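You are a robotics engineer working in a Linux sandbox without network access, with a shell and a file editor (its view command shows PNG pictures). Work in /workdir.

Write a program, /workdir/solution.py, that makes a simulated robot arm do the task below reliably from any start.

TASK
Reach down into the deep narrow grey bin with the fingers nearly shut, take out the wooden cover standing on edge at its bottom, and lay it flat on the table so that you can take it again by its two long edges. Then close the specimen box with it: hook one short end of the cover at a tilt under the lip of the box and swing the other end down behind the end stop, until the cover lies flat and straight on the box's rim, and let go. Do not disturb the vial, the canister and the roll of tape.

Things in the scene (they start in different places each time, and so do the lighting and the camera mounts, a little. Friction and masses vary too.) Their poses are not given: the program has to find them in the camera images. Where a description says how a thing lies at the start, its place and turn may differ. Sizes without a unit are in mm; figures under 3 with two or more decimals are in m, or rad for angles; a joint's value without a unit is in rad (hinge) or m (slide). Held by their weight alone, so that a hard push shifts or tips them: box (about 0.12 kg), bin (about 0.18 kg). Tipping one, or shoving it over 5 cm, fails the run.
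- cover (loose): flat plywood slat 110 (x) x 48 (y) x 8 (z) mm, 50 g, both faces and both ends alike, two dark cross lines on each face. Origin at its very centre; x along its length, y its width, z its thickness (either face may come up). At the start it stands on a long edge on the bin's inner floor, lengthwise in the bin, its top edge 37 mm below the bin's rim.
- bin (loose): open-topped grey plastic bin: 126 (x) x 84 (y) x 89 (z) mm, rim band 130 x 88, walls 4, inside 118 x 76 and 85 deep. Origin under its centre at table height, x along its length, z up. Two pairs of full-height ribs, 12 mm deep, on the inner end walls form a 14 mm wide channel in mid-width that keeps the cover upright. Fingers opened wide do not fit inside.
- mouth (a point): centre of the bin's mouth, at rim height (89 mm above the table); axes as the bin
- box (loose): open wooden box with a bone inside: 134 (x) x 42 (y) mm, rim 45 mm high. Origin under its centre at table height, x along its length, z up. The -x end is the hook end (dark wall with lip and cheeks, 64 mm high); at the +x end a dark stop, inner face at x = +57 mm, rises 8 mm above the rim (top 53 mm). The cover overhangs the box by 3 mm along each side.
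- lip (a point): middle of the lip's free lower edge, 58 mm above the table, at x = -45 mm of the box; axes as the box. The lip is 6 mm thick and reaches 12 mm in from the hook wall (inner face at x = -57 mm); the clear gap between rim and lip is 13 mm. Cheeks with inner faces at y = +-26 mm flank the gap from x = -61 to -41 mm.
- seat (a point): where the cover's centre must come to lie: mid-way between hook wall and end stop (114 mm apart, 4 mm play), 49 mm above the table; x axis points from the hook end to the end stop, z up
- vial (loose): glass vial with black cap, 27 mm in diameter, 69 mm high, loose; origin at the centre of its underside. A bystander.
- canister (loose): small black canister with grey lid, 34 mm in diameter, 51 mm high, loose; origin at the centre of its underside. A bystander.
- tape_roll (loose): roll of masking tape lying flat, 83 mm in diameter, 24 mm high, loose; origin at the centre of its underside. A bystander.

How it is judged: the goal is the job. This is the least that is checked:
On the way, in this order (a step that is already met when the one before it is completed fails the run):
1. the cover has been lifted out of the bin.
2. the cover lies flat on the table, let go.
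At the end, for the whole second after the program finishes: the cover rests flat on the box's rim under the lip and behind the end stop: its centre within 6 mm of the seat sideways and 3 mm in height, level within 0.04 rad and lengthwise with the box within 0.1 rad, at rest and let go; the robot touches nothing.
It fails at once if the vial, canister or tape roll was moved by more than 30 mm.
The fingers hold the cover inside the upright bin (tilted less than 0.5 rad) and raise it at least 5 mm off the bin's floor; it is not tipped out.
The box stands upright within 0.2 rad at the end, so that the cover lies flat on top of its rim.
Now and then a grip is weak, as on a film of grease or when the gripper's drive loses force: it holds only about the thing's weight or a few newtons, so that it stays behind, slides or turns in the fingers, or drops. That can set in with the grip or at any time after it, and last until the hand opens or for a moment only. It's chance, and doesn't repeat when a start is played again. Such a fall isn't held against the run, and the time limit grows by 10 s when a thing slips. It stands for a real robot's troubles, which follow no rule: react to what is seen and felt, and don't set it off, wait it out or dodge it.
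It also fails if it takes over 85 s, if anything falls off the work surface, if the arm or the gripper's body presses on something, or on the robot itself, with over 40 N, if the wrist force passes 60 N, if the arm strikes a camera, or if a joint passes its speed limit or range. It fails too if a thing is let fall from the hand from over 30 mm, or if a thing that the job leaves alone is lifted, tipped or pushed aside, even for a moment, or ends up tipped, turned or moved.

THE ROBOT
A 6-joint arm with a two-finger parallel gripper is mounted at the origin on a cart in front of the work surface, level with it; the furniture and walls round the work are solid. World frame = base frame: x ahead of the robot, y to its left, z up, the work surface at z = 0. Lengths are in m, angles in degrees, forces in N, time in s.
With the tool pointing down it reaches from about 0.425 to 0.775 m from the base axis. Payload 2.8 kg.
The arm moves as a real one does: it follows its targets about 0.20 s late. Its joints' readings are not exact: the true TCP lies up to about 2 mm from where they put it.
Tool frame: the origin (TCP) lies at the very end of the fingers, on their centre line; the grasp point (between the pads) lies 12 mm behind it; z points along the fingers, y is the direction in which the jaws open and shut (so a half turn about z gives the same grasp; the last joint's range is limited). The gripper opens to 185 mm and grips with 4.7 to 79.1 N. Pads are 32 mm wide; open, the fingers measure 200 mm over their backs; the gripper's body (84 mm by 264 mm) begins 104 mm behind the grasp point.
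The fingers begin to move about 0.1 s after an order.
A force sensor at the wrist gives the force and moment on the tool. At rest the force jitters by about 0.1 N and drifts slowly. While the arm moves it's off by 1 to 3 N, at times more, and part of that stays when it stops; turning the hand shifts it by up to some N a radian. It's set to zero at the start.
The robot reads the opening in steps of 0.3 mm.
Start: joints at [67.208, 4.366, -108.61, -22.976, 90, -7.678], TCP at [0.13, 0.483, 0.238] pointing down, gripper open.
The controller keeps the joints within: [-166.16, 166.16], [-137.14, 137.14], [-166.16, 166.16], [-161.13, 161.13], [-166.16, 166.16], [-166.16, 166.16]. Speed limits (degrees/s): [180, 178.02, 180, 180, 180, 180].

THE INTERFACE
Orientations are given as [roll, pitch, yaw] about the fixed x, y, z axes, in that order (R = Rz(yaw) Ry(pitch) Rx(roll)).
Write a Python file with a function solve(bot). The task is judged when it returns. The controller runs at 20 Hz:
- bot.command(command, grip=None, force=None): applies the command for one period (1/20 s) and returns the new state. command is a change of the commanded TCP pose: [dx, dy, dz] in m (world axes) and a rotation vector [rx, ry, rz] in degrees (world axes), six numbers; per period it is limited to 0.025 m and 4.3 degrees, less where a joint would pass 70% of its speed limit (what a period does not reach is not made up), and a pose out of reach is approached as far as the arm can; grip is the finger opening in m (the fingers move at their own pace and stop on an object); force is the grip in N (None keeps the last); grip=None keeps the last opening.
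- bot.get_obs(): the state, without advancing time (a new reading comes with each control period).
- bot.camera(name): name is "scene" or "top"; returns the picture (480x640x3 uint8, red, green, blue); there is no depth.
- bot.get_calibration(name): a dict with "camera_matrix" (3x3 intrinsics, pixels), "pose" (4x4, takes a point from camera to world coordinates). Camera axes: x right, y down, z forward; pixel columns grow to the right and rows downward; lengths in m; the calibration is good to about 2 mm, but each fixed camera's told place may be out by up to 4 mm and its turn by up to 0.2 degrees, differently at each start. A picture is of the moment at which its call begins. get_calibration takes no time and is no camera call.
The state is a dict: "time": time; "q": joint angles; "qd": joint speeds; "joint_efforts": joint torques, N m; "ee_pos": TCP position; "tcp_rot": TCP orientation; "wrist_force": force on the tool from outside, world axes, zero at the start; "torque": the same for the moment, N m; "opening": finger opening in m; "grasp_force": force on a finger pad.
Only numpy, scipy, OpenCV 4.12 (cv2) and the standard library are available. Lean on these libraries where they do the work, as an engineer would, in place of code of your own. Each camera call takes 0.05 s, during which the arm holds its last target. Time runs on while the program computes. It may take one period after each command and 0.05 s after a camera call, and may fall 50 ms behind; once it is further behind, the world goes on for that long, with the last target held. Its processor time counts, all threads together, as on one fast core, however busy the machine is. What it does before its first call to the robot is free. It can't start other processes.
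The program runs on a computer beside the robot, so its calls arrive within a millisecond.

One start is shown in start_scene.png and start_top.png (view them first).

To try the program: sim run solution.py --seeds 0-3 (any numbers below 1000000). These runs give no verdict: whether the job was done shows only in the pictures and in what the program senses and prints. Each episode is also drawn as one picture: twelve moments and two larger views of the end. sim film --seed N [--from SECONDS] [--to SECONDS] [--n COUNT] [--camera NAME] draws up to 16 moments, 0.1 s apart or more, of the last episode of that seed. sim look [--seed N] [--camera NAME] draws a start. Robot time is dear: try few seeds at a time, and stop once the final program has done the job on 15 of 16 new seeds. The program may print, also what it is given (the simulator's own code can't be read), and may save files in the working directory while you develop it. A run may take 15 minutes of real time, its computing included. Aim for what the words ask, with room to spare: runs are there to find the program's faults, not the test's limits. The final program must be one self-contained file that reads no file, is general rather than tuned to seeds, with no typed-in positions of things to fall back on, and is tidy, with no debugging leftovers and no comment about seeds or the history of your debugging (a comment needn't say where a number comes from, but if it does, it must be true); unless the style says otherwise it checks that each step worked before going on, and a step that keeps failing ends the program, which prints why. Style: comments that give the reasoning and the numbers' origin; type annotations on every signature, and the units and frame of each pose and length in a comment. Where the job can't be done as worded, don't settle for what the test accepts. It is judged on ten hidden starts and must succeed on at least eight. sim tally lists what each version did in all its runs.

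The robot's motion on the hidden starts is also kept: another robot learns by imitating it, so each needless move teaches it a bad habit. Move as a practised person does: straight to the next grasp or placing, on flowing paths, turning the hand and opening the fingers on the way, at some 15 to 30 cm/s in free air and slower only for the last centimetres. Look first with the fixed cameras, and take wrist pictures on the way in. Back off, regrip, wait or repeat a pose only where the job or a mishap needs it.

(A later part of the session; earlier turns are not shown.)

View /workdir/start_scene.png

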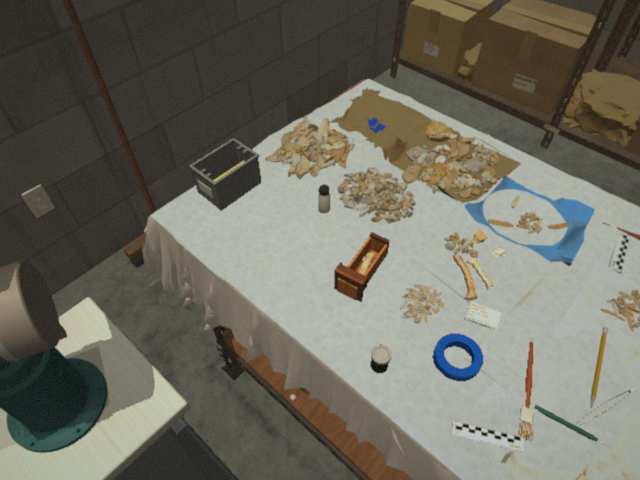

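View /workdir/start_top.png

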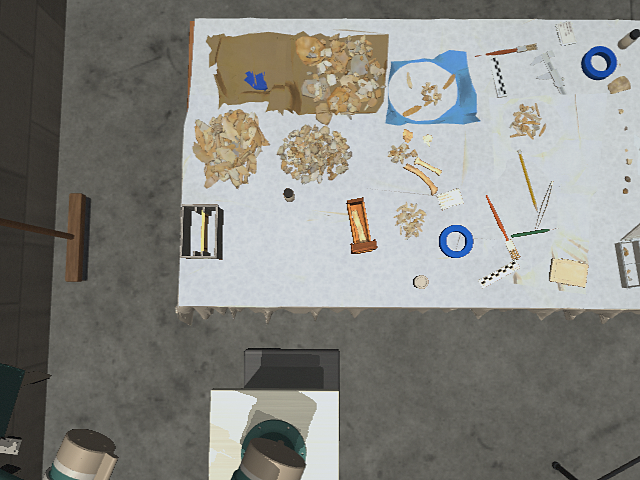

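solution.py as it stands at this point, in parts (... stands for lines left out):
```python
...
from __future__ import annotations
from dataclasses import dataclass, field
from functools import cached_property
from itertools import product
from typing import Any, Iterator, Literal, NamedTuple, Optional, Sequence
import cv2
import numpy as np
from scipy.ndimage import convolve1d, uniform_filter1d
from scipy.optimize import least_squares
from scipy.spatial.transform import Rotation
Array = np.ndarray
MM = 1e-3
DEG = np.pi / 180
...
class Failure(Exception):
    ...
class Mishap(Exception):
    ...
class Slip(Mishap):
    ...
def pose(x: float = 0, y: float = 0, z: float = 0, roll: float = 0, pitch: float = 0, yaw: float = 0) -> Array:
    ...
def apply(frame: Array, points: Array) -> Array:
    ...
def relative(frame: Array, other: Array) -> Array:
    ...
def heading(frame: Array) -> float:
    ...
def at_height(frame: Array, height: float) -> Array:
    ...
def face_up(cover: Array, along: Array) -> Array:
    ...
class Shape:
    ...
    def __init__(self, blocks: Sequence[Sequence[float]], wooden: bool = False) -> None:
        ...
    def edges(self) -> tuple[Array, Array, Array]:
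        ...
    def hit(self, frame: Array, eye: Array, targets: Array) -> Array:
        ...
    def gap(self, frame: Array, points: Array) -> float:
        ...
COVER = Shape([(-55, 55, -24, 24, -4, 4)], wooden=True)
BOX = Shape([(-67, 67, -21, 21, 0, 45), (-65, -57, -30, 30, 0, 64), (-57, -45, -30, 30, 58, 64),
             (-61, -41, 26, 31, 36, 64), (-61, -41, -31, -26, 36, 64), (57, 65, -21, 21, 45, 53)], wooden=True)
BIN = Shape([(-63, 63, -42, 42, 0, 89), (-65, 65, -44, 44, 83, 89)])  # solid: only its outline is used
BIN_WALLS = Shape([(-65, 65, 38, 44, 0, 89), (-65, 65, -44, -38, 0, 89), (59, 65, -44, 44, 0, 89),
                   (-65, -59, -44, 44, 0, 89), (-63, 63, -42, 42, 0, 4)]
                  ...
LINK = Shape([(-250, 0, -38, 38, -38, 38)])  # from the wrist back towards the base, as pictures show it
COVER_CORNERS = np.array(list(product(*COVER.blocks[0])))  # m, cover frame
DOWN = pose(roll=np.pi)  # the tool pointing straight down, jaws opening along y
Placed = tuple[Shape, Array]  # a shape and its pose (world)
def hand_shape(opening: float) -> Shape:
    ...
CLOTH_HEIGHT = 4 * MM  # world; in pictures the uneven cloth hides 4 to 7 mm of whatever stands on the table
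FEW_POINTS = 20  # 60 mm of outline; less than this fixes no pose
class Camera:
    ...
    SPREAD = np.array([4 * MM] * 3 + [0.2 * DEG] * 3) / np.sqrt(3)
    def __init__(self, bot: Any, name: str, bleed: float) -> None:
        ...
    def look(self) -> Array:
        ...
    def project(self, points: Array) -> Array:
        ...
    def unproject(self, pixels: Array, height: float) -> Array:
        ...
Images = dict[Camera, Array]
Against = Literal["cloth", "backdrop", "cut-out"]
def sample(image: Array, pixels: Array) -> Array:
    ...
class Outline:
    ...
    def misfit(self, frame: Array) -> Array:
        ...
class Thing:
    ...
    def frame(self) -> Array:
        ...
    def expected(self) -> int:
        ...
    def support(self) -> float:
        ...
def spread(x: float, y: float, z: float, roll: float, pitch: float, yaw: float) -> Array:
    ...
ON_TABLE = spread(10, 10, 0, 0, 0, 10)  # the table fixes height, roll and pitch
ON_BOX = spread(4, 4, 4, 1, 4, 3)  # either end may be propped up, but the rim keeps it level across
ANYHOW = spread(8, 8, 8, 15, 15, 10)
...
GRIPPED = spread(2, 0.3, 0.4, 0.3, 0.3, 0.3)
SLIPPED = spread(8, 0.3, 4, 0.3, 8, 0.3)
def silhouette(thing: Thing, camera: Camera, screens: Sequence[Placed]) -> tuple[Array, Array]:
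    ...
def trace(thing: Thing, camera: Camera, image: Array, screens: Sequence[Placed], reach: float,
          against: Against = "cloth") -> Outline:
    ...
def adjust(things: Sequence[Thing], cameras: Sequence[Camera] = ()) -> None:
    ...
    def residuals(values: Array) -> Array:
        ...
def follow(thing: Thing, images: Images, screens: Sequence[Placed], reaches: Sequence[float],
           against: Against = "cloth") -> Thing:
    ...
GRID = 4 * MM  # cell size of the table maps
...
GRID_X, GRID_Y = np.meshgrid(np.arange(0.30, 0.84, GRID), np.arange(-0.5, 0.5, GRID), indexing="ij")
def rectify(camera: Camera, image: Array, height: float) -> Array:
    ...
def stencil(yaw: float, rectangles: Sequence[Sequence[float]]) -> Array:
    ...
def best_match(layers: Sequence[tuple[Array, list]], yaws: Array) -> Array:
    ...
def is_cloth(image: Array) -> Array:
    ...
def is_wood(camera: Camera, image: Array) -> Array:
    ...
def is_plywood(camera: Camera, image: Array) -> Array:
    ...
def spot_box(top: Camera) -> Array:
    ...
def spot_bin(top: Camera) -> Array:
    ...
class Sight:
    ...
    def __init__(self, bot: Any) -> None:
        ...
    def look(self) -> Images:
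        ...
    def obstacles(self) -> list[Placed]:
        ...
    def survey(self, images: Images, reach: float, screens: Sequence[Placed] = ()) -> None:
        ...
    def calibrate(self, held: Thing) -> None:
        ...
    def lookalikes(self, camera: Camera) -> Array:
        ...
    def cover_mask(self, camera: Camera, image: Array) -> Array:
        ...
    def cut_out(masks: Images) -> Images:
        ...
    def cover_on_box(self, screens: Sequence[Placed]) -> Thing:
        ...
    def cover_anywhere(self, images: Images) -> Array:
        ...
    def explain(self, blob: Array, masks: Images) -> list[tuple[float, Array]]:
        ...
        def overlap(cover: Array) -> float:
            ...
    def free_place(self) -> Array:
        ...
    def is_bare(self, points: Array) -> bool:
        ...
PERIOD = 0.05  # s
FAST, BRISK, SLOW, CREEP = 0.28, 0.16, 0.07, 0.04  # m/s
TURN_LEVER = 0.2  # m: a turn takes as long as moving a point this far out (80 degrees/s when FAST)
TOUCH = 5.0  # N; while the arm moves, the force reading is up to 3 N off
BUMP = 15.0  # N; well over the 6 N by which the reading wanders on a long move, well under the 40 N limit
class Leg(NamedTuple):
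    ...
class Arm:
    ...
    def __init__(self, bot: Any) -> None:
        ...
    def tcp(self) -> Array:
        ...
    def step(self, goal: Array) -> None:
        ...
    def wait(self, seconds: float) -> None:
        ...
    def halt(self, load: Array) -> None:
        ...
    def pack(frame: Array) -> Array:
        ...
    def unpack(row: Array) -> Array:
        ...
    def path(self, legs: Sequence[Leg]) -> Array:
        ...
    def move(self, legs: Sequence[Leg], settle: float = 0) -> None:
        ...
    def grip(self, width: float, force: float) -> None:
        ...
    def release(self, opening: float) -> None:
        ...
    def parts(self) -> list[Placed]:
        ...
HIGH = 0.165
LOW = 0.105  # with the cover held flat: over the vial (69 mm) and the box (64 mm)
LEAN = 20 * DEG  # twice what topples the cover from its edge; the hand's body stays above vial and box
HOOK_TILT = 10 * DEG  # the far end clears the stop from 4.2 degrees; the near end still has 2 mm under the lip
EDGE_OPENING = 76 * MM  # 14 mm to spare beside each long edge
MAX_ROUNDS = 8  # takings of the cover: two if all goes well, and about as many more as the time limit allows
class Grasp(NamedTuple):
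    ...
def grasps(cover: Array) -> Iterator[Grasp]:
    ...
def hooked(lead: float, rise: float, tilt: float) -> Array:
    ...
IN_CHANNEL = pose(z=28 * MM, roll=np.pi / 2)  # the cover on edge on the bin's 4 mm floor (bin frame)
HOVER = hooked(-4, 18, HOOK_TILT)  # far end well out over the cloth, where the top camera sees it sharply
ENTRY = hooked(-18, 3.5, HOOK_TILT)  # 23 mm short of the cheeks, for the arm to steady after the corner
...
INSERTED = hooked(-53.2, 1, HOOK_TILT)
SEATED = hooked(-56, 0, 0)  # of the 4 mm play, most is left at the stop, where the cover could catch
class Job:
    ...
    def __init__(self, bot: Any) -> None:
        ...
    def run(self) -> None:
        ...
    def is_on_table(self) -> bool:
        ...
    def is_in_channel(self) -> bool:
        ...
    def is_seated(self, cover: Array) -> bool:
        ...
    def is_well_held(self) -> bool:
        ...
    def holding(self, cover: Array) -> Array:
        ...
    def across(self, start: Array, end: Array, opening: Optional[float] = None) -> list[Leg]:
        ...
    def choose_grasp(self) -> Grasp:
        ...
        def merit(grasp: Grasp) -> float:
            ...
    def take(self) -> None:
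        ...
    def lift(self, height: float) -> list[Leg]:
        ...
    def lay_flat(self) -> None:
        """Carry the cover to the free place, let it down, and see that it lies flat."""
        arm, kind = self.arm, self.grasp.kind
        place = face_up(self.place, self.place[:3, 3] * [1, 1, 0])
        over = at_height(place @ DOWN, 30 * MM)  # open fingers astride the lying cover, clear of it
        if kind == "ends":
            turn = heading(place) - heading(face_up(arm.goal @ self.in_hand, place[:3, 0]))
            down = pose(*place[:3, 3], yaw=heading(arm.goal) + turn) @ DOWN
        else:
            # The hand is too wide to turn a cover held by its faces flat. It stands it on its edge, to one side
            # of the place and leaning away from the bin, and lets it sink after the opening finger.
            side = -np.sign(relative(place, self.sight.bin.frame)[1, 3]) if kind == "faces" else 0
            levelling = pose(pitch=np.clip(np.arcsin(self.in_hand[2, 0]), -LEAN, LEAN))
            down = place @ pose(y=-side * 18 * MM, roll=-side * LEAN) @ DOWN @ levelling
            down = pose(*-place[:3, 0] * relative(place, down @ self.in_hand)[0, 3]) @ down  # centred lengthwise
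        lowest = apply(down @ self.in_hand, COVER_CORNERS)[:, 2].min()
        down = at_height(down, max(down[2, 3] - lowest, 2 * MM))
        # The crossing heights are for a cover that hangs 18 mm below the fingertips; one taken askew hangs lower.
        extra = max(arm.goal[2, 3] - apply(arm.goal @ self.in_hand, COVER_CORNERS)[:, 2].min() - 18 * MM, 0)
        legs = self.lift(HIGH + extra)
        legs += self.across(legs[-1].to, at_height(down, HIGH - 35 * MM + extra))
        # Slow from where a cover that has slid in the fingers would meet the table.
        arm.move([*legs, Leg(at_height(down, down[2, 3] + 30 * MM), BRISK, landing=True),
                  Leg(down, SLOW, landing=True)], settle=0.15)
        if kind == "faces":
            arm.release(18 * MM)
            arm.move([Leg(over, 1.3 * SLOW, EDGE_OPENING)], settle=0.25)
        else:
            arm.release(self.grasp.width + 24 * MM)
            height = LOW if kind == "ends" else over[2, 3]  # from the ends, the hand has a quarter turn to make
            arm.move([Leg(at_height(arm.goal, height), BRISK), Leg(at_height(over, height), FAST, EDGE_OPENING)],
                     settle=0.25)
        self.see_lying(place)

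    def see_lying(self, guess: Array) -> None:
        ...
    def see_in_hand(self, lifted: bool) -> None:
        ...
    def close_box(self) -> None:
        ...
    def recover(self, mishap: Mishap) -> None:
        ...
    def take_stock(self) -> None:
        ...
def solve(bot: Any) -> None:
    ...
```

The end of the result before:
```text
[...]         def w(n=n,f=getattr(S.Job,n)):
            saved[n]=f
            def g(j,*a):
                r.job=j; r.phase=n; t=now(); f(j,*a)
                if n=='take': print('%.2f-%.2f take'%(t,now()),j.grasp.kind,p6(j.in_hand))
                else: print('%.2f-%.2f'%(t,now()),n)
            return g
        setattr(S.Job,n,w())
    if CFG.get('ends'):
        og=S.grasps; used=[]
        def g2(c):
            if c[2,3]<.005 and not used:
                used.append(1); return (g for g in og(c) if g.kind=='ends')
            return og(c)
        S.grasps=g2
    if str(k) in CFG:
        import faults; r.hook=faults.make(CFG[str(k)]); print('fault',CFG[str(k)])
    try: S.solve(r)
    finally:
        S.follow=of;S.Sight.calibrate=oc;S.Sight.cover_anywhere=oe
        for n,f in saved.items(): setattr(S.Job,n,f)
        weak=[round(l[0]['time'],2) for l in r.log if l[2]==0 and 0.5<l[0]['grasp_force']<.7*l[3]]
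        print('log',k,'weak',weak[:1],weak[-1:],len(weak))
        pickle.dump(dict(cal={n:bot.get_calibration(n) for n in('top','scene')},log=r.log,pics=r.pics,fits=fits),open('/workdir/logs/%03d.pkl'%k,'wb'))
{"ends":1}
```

```bash
cd /workdir && sed -n 300,560p solution.py
```

```bash
cd /workdir && sed -n 560,780p solution.py
```

```text
    vertex = np.clip(0.25 * (after - before) / np.maximum(2 * peak - before - after, 1e-6), -0.25, 0.25)
    inside, outside = colours[rows, best - 5], colours[rows, best + 8]
    good = peaks[rows, best] & (peak > 0.07)  # some five times the picture noise
    if thing.shape.wooden:
        good &= inside[:, 0] - inside[:, 2] > 0.05
    if against == "backdrop":
        backdrop = sample(camera.first, probes)
        near = backdrop[:, np.abs(steps) <= 2.5] @ weights
        due = (np.ptp(near, axis=1) < 0.08) & (near.mean(axis=1) > 0.08)
        good &= due & (np.abs(outside - backdrop[rows, best + 8]).max(axis=1) < 0.15)
    else:
        due = np.ones_like(good)
        good &= outside[:, 2] > 0.75
    found = (pixels * normals).sum(axis=1) + steps[best] + vertex + (0 if against == "cut-out" else camera.bleed)
    trust = np.minimum(peak / 0.25, 1)
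    # The cloth is uneven, so the line where it cuts a thing off is exact only from steeply above.
    rays = points - camera.eye
    trust[(points[:, 2] < CLOTH_HEIGHT + 2 * MM) & (np.hypot(rays[:, 0], rays[:, 1]) > -0.3 * rays[:, 2])] *= 0.25
    return Outline(camera, apply(np.linalg.inv(thing.frame), points[good]), normals[good], found[good],
                   trust[good], int(due.sum()))


def adjust(things: Sequence[Thing], cameras: Sequence[Camera] = ()) -> None:
    """Shift the things, and correct the given cameras, until they agree best with the outlines found."""
    slots = [(t.shift, np.flatnonzero(t.spread)) for t in things] + [(c.error, np.arange(6)) for c in cameras]
    cuts = np.cumsum([len(free) for _, free in slots])[:-1]
    trust = np.concatenate([o.trust for t in things for o in t.outlines])

    def residuals(values: Array) -> Array:
        for (target, free), part in zip(slots, np.split(values, cuts)):
            target[free] = part
        misfit = np.concatenate([o.misfit(t.frame) for t in things for o in t.outlines])
        # Beyond half a pixel a misfit counts less and less. The scaled unknowns are their own prior residuals.
        return np.concatenate([trust * (0.8 * np.arctan(misfit / 0.5) + 0.05 * misfit), values])

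    start = np.concatenate([target[free] for target, free in slots])
    residuals(least_squares(residuals, start, ftol=1e-3, max_nfev=12).x)


def follow(thing: Thing, images: Images, screens: Sequence[Placed], reaches: Sequence[float],
           against: Against = "cloth") -> Thing:
    """Draw the thing's pose onto its outline in the images, searching ever more narrowly (`reaches`, pixels)."""
    for reach in reaches:
        thing.outlines = [trace(thing, camera, image, screens, reach, against) for camera, image in images.items()]
        adjust([thing])
    return thing


# ---------------------------------------------------------------- finding things

GRID = 4 * MM  # cell size of the table maps
# The maps cover the arm's reach ahead of it, plus half a bin (m, world): x down the rows, y along the columns.
GRID_X, GRID_Y = np.meshgrid(np.arange(0.30, 0.84, GRID), np.arange(-0.5, 0.5, GRID), indexing="ij")


def rectify(camera: Camera, image: Array, height: float) -> Array:
    """The image as a map of the level plane at `height` (m, world)."""
    return sample(image, camera.project(np.stack([GRID_X, GRID_Y, np.full_like(GRID_X, height)], axis=-1)))


def stencil(yaw: float, rectangles: Sequence[Sequence[float]]) -> Array:
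    """A map patch that averages over rectangles (x0, x1, y0, y1 in mm; weight) in a frame turned by `yaw`."""
    x, y = np.mgrid[-22:23, -22:23] * GRID / MM
    u, v = x * np.cos(yaw) + y * np.sin(yaw), y * np.cos(yaw) - x * np.sin(yaw)
    patch = np.zeros(x.shape, np.float32)
    for x0, x1, y0, y1, weight in rectangles:
        inside = (u >= x0) & (u <= x1) & (v >= y0) & (v <= y1)
        patch += weight * inside / inside.sum()
    return patch


def best_match(layers: Sequence[tuple[Array, list]], yaws: Array) -> Array:
    """The pose on the table (world) that best fits all of the (mask map, stencil rectangles) layers at once."""
    scores = np.array([np.prod([cv2.filter2D(mask.astype(np.float32), -1, stencil(yaw, rectangles))
                                for mask, rectangles in layers], axis=0) for yaw in yaws])
    turn, *cell = np.unravel_index(scores.argmax(), scores.shape)
    return pose(GRID_X[tuple(cell)], GRID_Y[tuple(cell)], yaw=yaws[turn])


def is_cloth(image: Array) -> Array:
    """Mask of what is about as bright and as colourless as the cloth."""
    red, _, blue = np.moveaxis(image, -1, 0)
    return (np.minimum(red, blue) > 0.82) & (np.abs(red - blue) < 0.1)


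def is_wood(camera: Camera, image: Array) -> Array:
    """Mask of warm colours. In pictures the woods have blue/red under 0.7, the bin and the cloth over 0.77."""
    red, _, blue = np.moveaxis(image, -1, 0)
    return blue < min(0.86, 0.78 * camera.white[0] / camera.white[2]) * red


def is_plywood(camera: Camera, image: Array) -> Array:
    """Mask of the yellower woods. In pictures the cover's green is nearer its red, the box's nearer its blue."""
    red, green, blue = np.moveaxis(image * camera.white, -1, 0)
    return is_wood(camera, image) & (2 * green > red + blue) & (green > 0.75 * red) & (image[..., 1] > 0.3)


def spot_box(top: Camera) -> Array:
    """Rough pose (world) of the box: a T of wood with cloth around it."""
    view = rectify(top, top.first, 55 * MM)
    body = [(-65, -45, -31, 31, 2), (-45, 55, -21, 21, 1), (55, 65, -21, 21, 1)]
    around = [(-35, 70, 25, 34, 1), (-35, 70, -34, -25, 1), (-80, -72, -29, 29, 0.5), (72, 80, -29, 29, 0.5)]
    return best_match([(is_wood(top, view), body), (is_cloth(view), around)], np.arange(-180, 180, 10) * DEG)


def spot_bin(top: Camera) -> Array:
    """Rough pose (world) of the bin: a grey frame around the cover's top edge, with cloth beyond its ends."""
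    rim = rectify(top, top.first, 89 * MM)
    grey = (rim[..., 2] < 0.85) & ~is_wood(top, rim)
    walls = [(-65, 65, 35, 44, 1), (-65, 65, -44, -35, 1), (56, 65, -44, 44, 1), (-65, -56, -44, 44, 1)]
    around = [(68, 80, -44, 44, 1), (-80, -68, -44, 44, 1)]
    edge = is_wood(top, rectify(top, top.first, 52 * MM))
    stripe, flanks = [(-50, 50, -6, 6, 1)], [(-50, 50, 16, 30, 1), (-50, 50, -30, -16, 1)]
    return best_match([(grey, walls), (is_cloth(rim), around), (edge, stripe), (~edge, flanks)],
                      np.arange(-90, 90, 7.5) * DEG)


class Sight:
    """What the two fixed cameras know of the table, and the ways of finding the cover on it."""

    def __init__(self, bot: Any) -> None:
        # The bleed figures are the mean misfits of the box's outline, whose size is known, in each camera.
        self.top, self.scene = self.cameras = Camera(bot, "top", 0.15), Camera(bot, "scene", 0.3)
        self.box = Thing(BOX, spot_box(self.top), ON_TABLE)
        self.bin = Thing(BIN, spot_bin(self.top), ON_TABLE)
        self.witnesses: list[Thing] = []  # sightings that tie the cameras to each other and to the arm
        self.survey({camera: camera.first for camera in self.cameras}, 4)
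        self.clutter = {camera: self.lookalikes(camera) for camera in self.cameras}
        # Bare table is what both cameras see as cloth, creases aside: the slanted view catches pale things
        # by their sides, and leaves out places where it could not see the cover.
        bare = [cv2.medianBlur(is_cloth(rectify(c, c.first, 0)).astype(np.uint8), 3) for c in self.cameras]
        self.room = GRID * cv2.distanceTransform(bare[0] & bare[1], cv2.DIST_L2, 5)  # m, a table map

    def look(self) -> Images:
        """A new picture from each camera."""
        return {camera: camera.look() for camera in self.cameras}

    def obstacles(self) -> list[Placed]:
        """The box and the bin."""
        return [(BOX, self.box.frame), (BIN_WALLS, self.bin.frame)]

    def survey(self, images: Images, reach: float, screens: Sequence[Placed] = ()) -> None:
        """Fit the box and the bin afresh, within `reach` pixels of where they were thought to be."""
        above = {self.top: images[self.top]}
        self.box, self.bin = (follow(Thing(thing.shape, thing.frame, ON_TABLE), above, screens, (reach, 2.5))
                              for thing in (self.box, self.bin))
        for narrowed in (5, 2.5, 1.5):  # the two cameras' errors may add up to some 5 pixels
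            for thing, other in ((self.box, self.bin), (self.bin, self.box)):
                thing.outlines = [trace(thing, camera, image, [(other.shape, other.frame), *screens], narrowed)
                                  for camera, image in images.items()]
            adjust([self.box, self.bin, *self.witnesses], self.cameras)
        for name, thing in (("box", self.box), ("bin", self.bin)):
            if thing.support() < 0.25:  # at the table's edge, half of the outline has no cloth behind it
                raise Failure(f"the {name} cannot be made out in the pictures")

    def calibrate(self, held: Thing) -> None:
        """Correct the cameras, and with them the box's pose, by a sighting of the cover in the hand."""
        self.witnesses.append(held)
        adjust([self.box, *self.witnesses], self.cameras)

    def lookalikes(self, camera: Camera) -> Array:
        """Mask of the plywood-coloured things (bones, paper) in the camera's first picture, outside the bin."""
        mask = cv2.dilate(is_plywood(camera, camera.first).astype(np.uint8), np.ones((3, 3)))
        around_bin = camera.project(apply(self.bin.frame, BIN.edges[0])).round().astype(np.int32)
        return cv2.fillConvexPoly(mask, cv2.convexHull(around_bin), 0).astype(bool)

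    def cover_mask(self, camera: Camera, image: Array) -> Array:
        """Mask of plywood that is not unchanged clutter, with the cover's dark cross lines filled in."""
        unchanged = cv2.blur(cv2.absdiff(image, camera.first), (3, 3)).max(axis=2) < 0.08
        mask = (is_plywood(camera, image) & ~(self.clutter[camera] & unchanged)).astype(np.uint8)
        return cv2.morphologyEx(cv2.medianBlur(mask, 3), cv2.MORPH_CLOSE, np.ones((3, 3)))

    @staticmethod
    def cut_out(masks: Images) -> Images:
        """Pictures of plain plywood on plain cloth, so that the cover can be traced against any backdrop."""
        plywood = np.float32([1, 0.85, 0.6])
        return {camera: np.where(mask[..., None], plywood, np.float32(1)) for camera, mask in masks.items()}

    def cover_on_box(self, screens: Sequence[Placed]) -> Thing:
        """The cover on or near its seat, from new pictures in which `screens` hide a part of it."""
        masks = {camera: self.cover_mask(camera, image) for camera, image in self.look().items()}
        cover = Thing(COVER, self.box.frame @ pose(z=49 * MM), ON_BOX)
        return follow(cover, self.cut_out(masks), [*screens, *self.obstacles()], (4, 2, 1.5), "cut-out")

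    def cover_anywhere(self, images: Images) -> Array:
        """The pose (world) of the cover wherever and however it has come to lie."""
        masks = {camera: self.cover_mask(camera, image) for camera, image in images.items()}
        # Growing the mask joins the pieces into which a rib or a rim cuts the cover.
        count, labels = cv2.connectedComponents(cv2.dilate(masks[self.top], np.ones((5, 5))))
        blobs = [np.argwhere((labels == k) & (masks[self.top] > 0))[:, ::-1] for k in range(1, count)]
        blobs = [b for b in blobs if len(b) > 40  # an edge of the cover is about 140 pixels
                 and 0.35 < np.linalg.norm(self.top.unproject(b.mean(axis=0), 0)) < 0.8]
        fits = [fit for blob in sorted(blobs, key=len)[-2:] for fit in self.explain(blob, masks)]
        overlap, cover = max(fits, key=lambda fit: fit[0], default=(0, None))
        if overlap < 0.4:
            raise Failure("the cover is nowhere to be seen within reach")
        return cover

    def explain(self, blob: Array, masks: Images) -> list[tuple[float, Array]]:
        """Cover poses (world) that would show as the top camera's pixels `blob`, each with its overlap (0 to 1)."""
        views = []
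        for camera, mask in masks.items():
            # Every second pixel in a window wide enough for the cover at any height from table to bin rim.
            centre = camera.project(self.top.unproject(blob.mean(axis=0), 50 * MM))[0]
            window = (centre + np.mgrid[-50:51:2, -50:51:2].T).round()
            targets = camera.unproject(window, CLOTH_HEIGHT)
            depth = np.min([shape.hit(where, camera.eye, targets) for shape, where in self.obstacles()], axis=0)
            views.append((camera.eye, targets, np.minimum(depth, 1), sample(mask, window).ravel() > 0))

        def overlap(cover: Array) -> float:
            pairs = [(COVER.hit(cover, eye, targets) < depth, seen) for eye, targets, depth, seen in views]
            return sum((a & b).sum() for a, b in pairs) / max(sum((a | b).sum() for a, b in pairs), 1)

        guesses = []
        for height in np.arange(4, 110, 11) * MM:
            (x, y), sides, angle = cv2.minAreaRect(self.top.unproject(blob, height)[:, :2].astype(np.float32))
            yaw = (angle + 90 * (sides[1] > sides[0])) * DEG
            for roll, pitch in product((0, 45, 90, 135), (0, -25, 25)):
                guesses.append(pose(x, y, height, roll * DEG, pitch * DEG, yaw))
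        guesses = [g for g in guesses if apply(g, COVER_CORNERS)[:, 2].min() > -6 * MM]
        pictures = self.cut_out(masks)
        fitted = [follow(Thing(COVER, guess, ANYHOW), pictures, self.obstacles(), (5, 3, 1.5), "cut-out").frame
                  for guess in sorted(guesses, key=overlap)[-5:]]
        return [(overlap(cover), cover) for cover in fitted]

    def free_place(self) -> Array:
        """A pose (world) for the cover lying on bare table, with room for the open fingers, on the way to the box."""
        ends = [thing.frame[:2, 3] for thing in (self.bin, self.box)]
        way = sum(np.hypot(GRID_X - x, GRID_Y - y) for x, y in ends)
        radius = np.hypot(GRID_X, GRID_Y)
        best_score, best = -np.inf, None
        for turn in (0, -15, 15, -30, 30):  # degrees from the box's heading, which saves turning later
            yaw = heading(self.box.frame) + turn * DEG
            footprint = stencil(yaw, [(-55, 55, -24, 24, 1), (-16, 16, -48, 48, 1)]) > 0
            room = cv2.erode(self.room, footprint.astype(np.uint8))
            # Room counts up to 35 mm; each millimetre of it is worth 8 mm of detour or 5 degrees of turn.
            score = np.minimum(room, 35 * MM) - way / 8 - abs(turn) / 5 * MM
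            score[(room < 10 * MM) | (radius < 0.45) | (radius > 0.72)] = -np.inf  # well within the arm's reach
            if score.max() > best_score:
                best_score = score.max()
                best = pose(GRID_X.flat[score.argmax()], GRID_Y.flat[score.argmax()], 4 * MM, yaw=yaw)
        if best is None:
            raise Failure("there is no bare table to lay the cover on")
        return best

    def is_bare(self, points: Array) -> bool:
        """Whether all the points (m, world) are over table that was bare at the start."""
        cells = (points[None, :, 1::-1] - [GRID_Y[0, 0], GRID_X[0, 0]]) / GRID
        return bool(sample(self.room, cells).min() > 0)


# ---------------------------------------------------------------- moving

PERIOD = 0.05  # s
FAST, BRISK, SLOW, CREEP = 0.28, 0.16, 0.07, 0.04  # m/s
TURN_LEVER = 0.2  # m: a turn takes as long as moving a point this far out (80 degrees/s when FAST)
TOUCH = 5.0  # N; while the arm moves, the force reading is up to 3 N off
BUMP = 15.0  # N; well over the 6 N by which the reading wanders on a long move, well under the 40 N limit


class Leg(NamedTuple):
```

```text
class Leg(NamedTuple):
    """A straight stretch of a path."""

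    to: Array  # TCP pose, world
    speed: float  # m/s
    opening: Optional[float] = None  # m, to be reached by the end of the leg
    landing: bool = False  # whether a light push from below is the expected end of the path


class Arm:
    """Smooth, guarded motion of the TCP."""

    def __init__(self, bot: Any) -> None:
        self.bot = bot
        self.state = bot.get_obs()
        self.goal = self.tcp  # pose, world: where the path has got to
        self.sent = self.tcp  # pose, world: the controller's target, which is the goal plus the trim
        self.due = self.goal[:3, 3].copy()  # m, world: where the lagging arm should be by now
        self.trim = np.zeros(3)  # m, world
        self.opening = float(self.state["opening"])  # m, as ordered
        self.force = 20.0  # N, as ordered
        self.held_width: Optional[float] = None  # m; set while the cover is meant to be in the fingers

    @property
    def tcp(self) -> Array:
        """The TCP's pose (world) as the joints report it."""
        return pose(*self.state["ee_pos"], *np.multiply(self.state["tcp_rot"], DEG))

    def step(self, goal: Array) -> None:
        """Head for the TCP pose `goal` (world) for one period."""
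        # The arm strays up to 3 mm from a slow path, most where a joint reverses; the trim integrates that away.
        if np.linalg.norm(self.goal[:3, 3] - self.due) < 12 * MM:
            error = np.clip(self.due - self.state["ee_pos"], -1.5 * MM, 1.5 * MM)
            self.trim = np.clip(self.trim + 0.15 * error, -3 * MM, 3 * MM)
        else:
            self.trim *= 0.8
        target = pose(*self.trim) @ goal
        turn = Rotation.from_matrix(target[:3, :3] @ self.sent[:3, :3].T).as_rotvec(degrees=True)
        before = self.state["time"]
        self.state = self.bot.command([*(target[:3, 3] - self.sent[:3, 3]), *turn], self.opening, self.force)
        # As measured, the arm closes about 30% of the way to its previous target in each period.
        self.due += (self.goal[:3, 3] - self.due) * (1 - 0.7 ** ((self.state["time"] - before) / PERIOD))
        self.goal, self.sent = goal, target
        if self.held_width is not None and self.state["opening"] < self.held_width - 4 * MM:
            self.held_width = None
            raise Slip("the cover slipped out of the fingers")

    def wait(self, seconds: float) -> None:
        """Hold the goal while the arm catches up."""
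        for _ in range(round(seconds / PERIOD)):
            self.step(self.goal)

    def halt(self, load: Array) -> None:
        """Stop where the arm is, giving way by 2 mm to the force `load` (N, world) to take it off."""
        here = pose(*2 * MM * load / np.linalg.norm(load)) @ self.tcp
        periods = int(np.linalg.norm(here[:3, 3] - self.goal[:3, 3]) / (20 * MM)) + 1  # within the step limit
        for row in np.linspace(self.pack(self.goal), self.pack(here), periods + 1)[1:]:
            self.trim, self.due = np.zeros(3), np.array(self.state["ee_pos"])
            self.step(self.unpack(row))
        self.wait(0.15)

    @staticmethod
    def pack(frame: Array) -> Array:
        """A TCP pose (world) as position (m) and rotation vector (rad) from pointing down."""
        return np.r_[frame[:3, 3], Rotation.from_matrix((frame @ DOWN)[:3, :3]).as_rotvec()]

    @staticmethod
    def unpack(row: Array) -> Array:
        """The inverse of `pack`."""
        frame = pose(*row[:3])
        frame[:3, :3] = Rotation.from_rotvec(row[3:6]).as_matrix()
        return frame @ DOWN

    def path(self, legs: Sequence[Leg]) -> Array:
        """One row (packed pose, opening in m, landing flag) for each period of a path flowing through the legs."""
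        knots, times = [np.r_[self.pack(self.goal), self.opening, 0]], [0.0]
        for leg in legs:
            knots.append(np.r_[self.pack(leg.to), knots[-1][6] if leg.opening is None else leg.opening, leg.landing])
            change = knots[-1] - knots[-2]
            length = max(np.linalg.norm(change[:3]), TURN_LEVER * np.linalg.norm(change[3:6]))
            times.append(times[-1] + length / leg.speed + 1e-6)
        clock = np.arange(-3, times[-1] / PERIOD + 4) * PERIOD
        rows = np.column_stack([np.interp(clock, times, column) for column in np.transpose(knots)])
        # Averaging over 0.35 s eases the start and the stop and rounds each corner in step with its speed.
        return uniform_filter1d(uniform_filter1d(rows, 5, axis=0, mode="nearest"), 3, axis=0, mode="nearest")[1:]

    def move(self, legs: Sequence[Leg], settle: float = 0) -> None:
        """Follow the legs and hold for `settle` s, or until touching down. A hard push on the way is a mishap."""
        rows = self.path(legs)
        before = np.array(self.state["wrist_force"])
        for row in [*rows, *[rows[-1]] * round(settle / PERIOD)]:
            self.opening = float(row[6])
            self.step(self.unpack(row))
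            force = np.array(self.state["wrist_force"])
            load = force - before
            if row[7] > 0.5 and min(load[2], force[2]) > TOUCH:
                self.halt(load)
                return
            # The reading itself must be large too: coming off a contact changes it just as much.
            if np.linalg.norm(load) > BUMP and np.linalg.norm(force) > BUMP - TOUCH:
                self.halt(load)
                raise Mishap("the hand met something")

    def grip(self, width: float, force: float) -> None:
        """Close on something `width` (m) across with `force` (N), and check that it is there."""
        self.opening, self.force = 0.0, force
        for _ in range(30):
            previous = self.state["opening"]
            self.step(self.goal)
            if self.state["opening"] < MM or (self.state["grasp_force"] > 1 and previous - self.state["opening"] < MM):
                break
        if abs(self.state["opening"] - width) > 4 * MM:
            self.release(self.state["opening"] + 12 * MM)
            raise Mishap("the fingers did not close squarely on the cover")
        self.held_width = width

    def release(self, opening: float) -> None:
        """Open the fingers to `opening` (m) and wait until they are nearly there."""
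        self.held_width, self.opening = None, opening
        for _ in range(20):
            self.step(self.goal)
            if self.state["opening"] > opening - 8 * MM:
                break

    def parts(self) -> list[Placed]:
        """The hand and the link behind the wrist, as they are now: what may hide the cover from a camera."""
        wrist = apply(self.tcp, np.array([0, 0, -0.28]))  # m, world
        return [(hand_shape(self.state["opening"]), self.tcp), (LINK, pose(*wrist, yaw=self.state["q"][0] * DEG))]


# ---------------------------------------------------------------- the job

# TCP heights (m, world) for crossing the table. A cover held by its faces may slide until it hangs 48 mm
# below the fingertips and must still clear the bin (89 mm); the rest allows for the rounded corners.
HIGH = 0.165
LOW = 0.105  # with the cover held flat: over the vial (69 mm) and the box (64 mm)
LEAN = 20 * DEG  # twice what topples the cover from its edge; the hand's body stays above vial and box
HOOK_TILT = 10 * DEG  # the far end clears the stop from 4.2 degrees; the near end still has 2 mm under the lip
EDGE_OPENING = 76 * MM  # 14 mm to spare beside each long edge
MAX_ROUNDS = 8  # takings of the cover: two if all goes well, and about as many more as the time limit allows


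class Grasp(NamedTuple):
    """A way of taking the cover."""

    kind: str  # by its "faces", long "edges" or "ends"
    tcp: Array  # pose, world
    opening: float  # m, on the way in
    width: float  # m, when shut on the cover


def grasps(cover: Array) -> Iterator[Grasp]:
    """Ways of taking the cover at the pose `cover` (world), the more useful first."""
    # With the tool's x axis pointing away from the base, the last joint stays near the middle of its range.
    cover = face_up(cover, cover[:3, 3] * [1, 1, 0])
    x, y, z = cover[:3, 3]
    level = pose(x, y, z, yaw=heading(cover))
    offsets = np.array([0, 15, -15, 30, -30, 45, -45]) * MM  # along the cover
    if cover[2, 2] > np.cos(40 * DEG):
        # Fingertips 3 mm past the underside if there is room. On the table they stop 2 mm short of it,
        # which is as much as the TCP may be out.
        for offset, opening, depth in product(offsets, (EDGE_OPENING, 58 * MM), (7 * MM, 2 * MM)):
            yield Grasp("edges", cover @ pose(offset, 0, -depth) @ DOWN, opening, 48 * MM)
    else:
        # The jaws square to the faces, the fingers as near upright as that allows.
        jaws = cover[:3, 2] * np.copysign(1, cover[:3, 2] @ (level @ DOWN)[:3, 1])
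        fingers = jaws * jaws[2] - [0, 0, 1]
        fingers /= np.linalg.norm(fingers)
        square = pose(x, y, z)
        square[:3, :3] = np.column_stack([np.cross(jaws, fingers), jaws, fingers])
        # For choice 6 mm past the middle, so that it has far to slide, with 9 mm to spare on each side.
        for offset, (depth, opening) in product(offsets, ((6 * MM, 26 * MM), (-12 * MM, 20 * MM))):
            yield Grasp("faces", pose(*offset * cover[:3, 0]) @ square @ pose(z=depth), opening, 8 * MM)
    # The last resort, for a cover so close to something that no finger fits beside it.
    if abs(cover[2, 0]) < np.sin(15 * DEG):
        turn = np.copysign(np.pi / 2, -relative(pose(yaw=np.arctan2(y, x)), level)[1, 0])
        for offset in np.array([0, 8, -8, 14, -14]) * MM:
            yield Grasp("ends", level @ pose(0, offset, -2 * MM, yaw=turn) @ DOWN, 130 * MM, 110 * MM)


def hooked(lead: float, rise: float, tilt: float) -> Array:
    """The cover's pose (box frame) with the lower edge of its leading end at x = `lead` mm, `rise` mm above
    the rim, and its other end raised by `tilt` (rad)."""
    return pose(lead * MM, 0, (45 + rise) * MM, pitch=-tilt) @ pose(55 * MM, 0, 4 * MM)


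IN_CHANNEL = pose(z=28 * MM, roll=np.pi / 2)  # the cover on edge on the bin's 4 mm floor (bin frame)
HOVER = hooked(-4, 18, HOOK_TILT)  # far end well out over the cloth, where the top camera sees it sharply
ENTRY = hooked(-18, 3.5, HOOK_TILT)  # 23 mm short of the cheeks, for the arm to steady after the corner
# The hook wall is at x = -57 mm. Joints reverse as the swing begins, which takes the cover about 3 mm further
# in, so it is left that short. It goes in low, as brushing the rim does no harm and meeting the lip does.
INSERTED = hooked(-53.2, 1, HOOK_TILT)
SEATED = hooked(-56, 0, 0)  # of the 4 mm play, most is left at the stop, where the cover could catch


class Job:
    """The steps of the task, and what is known of the cover between them."""

    def __init__(self, bot: Any) -> None:
        self.sight = Sight(bot)
        self.place = self.sight.free_place()  # pose, world
        self.arm = Arm(bot)
        self.cover = self.sight.bin.frame @ IN_CHANNEL  # pose, world: where the cover last rested
        self.in_hand = np.eye(4)  # the cover's pose in the tool frame, while it is held
        self.grasp: Optional[Grasp] = None

    def run(self) -> None:
        """Work until the cover is seen seated, taking stock after each mishap."""
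        trouble: Optional[Mishap] = None
        for _ in range(MAX_ROUNDS):
            try:
                if trouble is not None:
                    self.recover(trouble)
                    trouble = None
                if self.is_seated(self.cover):
                    return
                self.take()
                if self.grasp.kind == "edges" and self.is_on_table() and self.is_well_held():
                    self.close_box()
                    return
                off_the_box = BOX.gap(self.sight.box.frame, apply(self.cover, COVER.edges[0])) < 5 * MM
```

```bash
cd /workdir && cat > zmin.py <<'E'
import pickle,glob,os,numpy as np
for f in sorted(glob.glob('logs/*.pkl'),key=os.path.getmtime):
    try: L=pickle.load(open(f,'rb'))['log']
    except Exception as e: continue
    if not L or len(L[0])<6: continue
    z=np.array([l[0]['ee_pos'][2] for l in L]); t=np.array([l[0]['time'] for l in L])
    F=np.array([l[0]['wrist_force'] for l in L])
    i=next((k for k in range(len(L)) if L[k][2]==0 and L[k][3]==35),None)
    if i is None: continue
    print(f,'t %.1f'%t[i],'z',np.round(z[i-4:i+12]*1e3,1),'Fz max %.1f'%F[i-4:i+14,2].max())
E
python3 zmin.py
```

```text
logs/729.pkl t 10.6 z [6.6 4.  2.4 1.4 1.  0.8 0.8 0.9 0.9 0.8 0.8 0.8 0.9 0.9 1.  1.4] Fz max 1.3
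logs/606.pkl t 9.5 z [7.6 5.1 3.5 2.4 2.  1.8 1.9 1.9 1.9 1.9 1.9 1.9 1.9 1.9 1.9 1.9] Fz max 3.5
logs/244.pkl t 10.8 z [7.1 4.8 3.3 2.5 2.1 2.  2.1 2.2 2.2 2.2 2.2 2.2 2.2 2.2 2.2 2.2] Fz max 1.0
logs/437.pkl t 9.3 z [5.6 3.4 2.  1.3 1.  1.  1.  1.  1.  1.  1.  1.  1.  1.5 1.9 2.2] Fz max 5.0
logs/687.pkl t 10.6 z [6.7 4.4 2.8 2.  1.6 1.4 1.3 1.3 1.4 1.4 1.4 1.5 1.8 2.  2.1 1.9] Fz max 0.1
logs/522.pkl t 9.2 z [7.5 5.  3.4 2.4 2.  1.9 2.  2.  2.  2.  2.  2.  2.  2.  2.  2. ] Fz max 7.7
logs/172.pkl t 10.4 z [6.9 4.5 2.8 1.9 1.4 1.3 1.3 1.2 1.3 1.2 1.3 1.4 1.4 1.4 1.4 1.6] Fz max 0.3
logs/963.pkl t 9.4 z [9.9 7.3 5.4 4.2 3.6 3.2 2.7 2.4 2.2 2.  2.  2.  2.  2.  2.  2. ] Fz max 5.3
logs/395.pkl t 13.6 z [7.4 4.6 2.4 1.1 0.6 0.5 0.6 0.5 0.6 0.6 0.5 0.5 0.7 1.1 1.5 1.6] Fz max 28.7
logs/564.pkl t 15.1 z [9.1 6.6 4.8 3.6 3.1 3.  3.1 3.1 2.9 2.9 2.9 2.9 2.9 2.8 2.9 3. ] Fz max 11.8
```

```bash
cd /workdir && python3 - <<'E'
s=open('solution.py').read()
old='''        self.opening, self.force = 0.0, force
        for _ in range(30):
            previous = self.state["opening"]
            self.step(self.goal)
            if self.state["opening"] < MM or (self.state["grasp_force"] > 1 and previous - self.state["opening"] < MM):
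                break
'''
new='''        self.opening, self.force = 0.0, force
        before = max(self.state["wrist_force"][2], 0)
        for _ in range(30):
            previous = self.state["opening"]
            self.step(self.goal)
            opening = self.state["opening"]
            if opening > width + 4 * MM and self.state["wrist_force"][2] - before > TOUCH:
                self.halt(np.array([0, 0, TOUCH]))  # the fingertips are dragging on what lies below
            elif opening < MM or (self.state["grasp_force"] > 1 and previous - opening < MM):
                break
'''
assert old in s; s=s.replace(old,new)
old='''        # Fingertips 3 mm past the underside if there is room. On the table they stop 2 mm short of it,
        # which is as much as the TCP may be out.
        for offset, opening, depth in product(offsets, (EDGE_OPENING, 58 * MM), (7 * MM, 2 * MM)):
'''
new='''        # Fingertips 3 mm past the underside if there is room, and otherwise as low as the table allows.
        for offset, opening, depth in product(offsets, (EDGE_OPENING, 58 * MM), (7 * MM, 4 * MM - LOWEST)):
'''
assert old in s; s=s.replace(old,new)
old='level @ pose(0, offset, -2 * MM, yaw=turn) @ DOWN'
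new='level @ pose(0, offset, LOWEST - 4 * MM, yaw=turn) @ DOWN'
assert old in s; s=s.replace(old,new)
old='max(down[2, 3] - lowest, 2 * MM))'
new='max(down[2, 3] - lowest, LOWEST))'
assert old in s; s=s.replace(old,new)
old='''LEAN = 20 * DEG'''
new='''LOWEST = 2.8 * MM  # the TCP may be 2 mm out and dips a little as it stops; the pads still get 5 mm of an edge
LEAN = 20 * DEG'''
s=s.replace(old,new,1)
s=s.replace("# TCP heights (m, world) for crossing the table. A cover held by its faces may slide until it hangs 48 mm\n# below the fingertips and must still clear the bin (89 mm); the rest allows for the rounded corners.","# TCP heights (m, world). On the way across the table, a cover held by its faces may slide until it hangs 48 mm\n# below the fingertips and must still clear the bin (89 mm); the rest allows for the rounded corners.")
open('solution.py','w').write(s)
E
awk 'length>120' solution.py; sim run dev.py --seeds 3; python3 zmin.py | tail -1
```

```text
seed 3: ran (28.83 s, 0.48 s of it while the program computed)
  peaks (forces smoothed over 0.04 s; joint_speed as a share of its limit): {'wrist_N': 8.76, 'joint_speed': 0.58}
  printed:
    0.00-4.08 take faces [-0.21  0.   -5.3  90.   -0.23  0.  ]
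       8.38 fit [-1.11  1.24  0.    0.    0.   -0.05] sup 0.97 [(16, 18), (76, 77)]
    4.08-8.38 lay_flat
    8.38-13.88 take ends [   0.26   -1.07   -3.   -179.91    0.1   -89.99]
       19.18 fit [-0.48  0.14  0.    0.    0.    0.06] sup 0.98 [(26, 26), (103, 103)]
    13.88-19.18 lay_flat
    19.18-20.88 take edges [  0.25   0.    -0.66 180.    -0.22   0.  ]
       20.98 fit [-0.93 -0.72  0.08 -0.01  0.79 -0.02] sup 0.92 [(14, 15), (54, 58)]
       calib: held [-0.47 -0.01 -0.03 -0.01  0.02 -0.06] sup 0.92 box moved [0.35 0.5  0.  ] res [0.01, 0.28] 
       23.23 fit [ 1.85  0.72 -0.07 -0.01 -1.6   0.09] sup 0.96 [(48, 50), (23, 23)]
       calib: held [ 1.23  0.11  0.04 -0.   -0.04  0.2 ] sup 0.97 box moved [-0.61 -0.37 -0.03] res [-0.01, 0.15] 
       27.43 fit [-0.1   0.94  0.67 -0.75 -1.42 -0.73] sup 0.94 [(97, 99), (76, 76)]
    20.88-27.43 close_box
    The cover is seated on the box.
    log 395 weak [13.83] [13.83] 1
seed 3 drawn, picture: /workdir/pics/film_49_3.png
1 run
logs/395.pkl t 13.6 z [8.  5.2 3.2 1.8 1.2 1.  1.  1.  1.  1.  1.  1.  1.  1.1 1.6 3.1] Fz max 5.3
```

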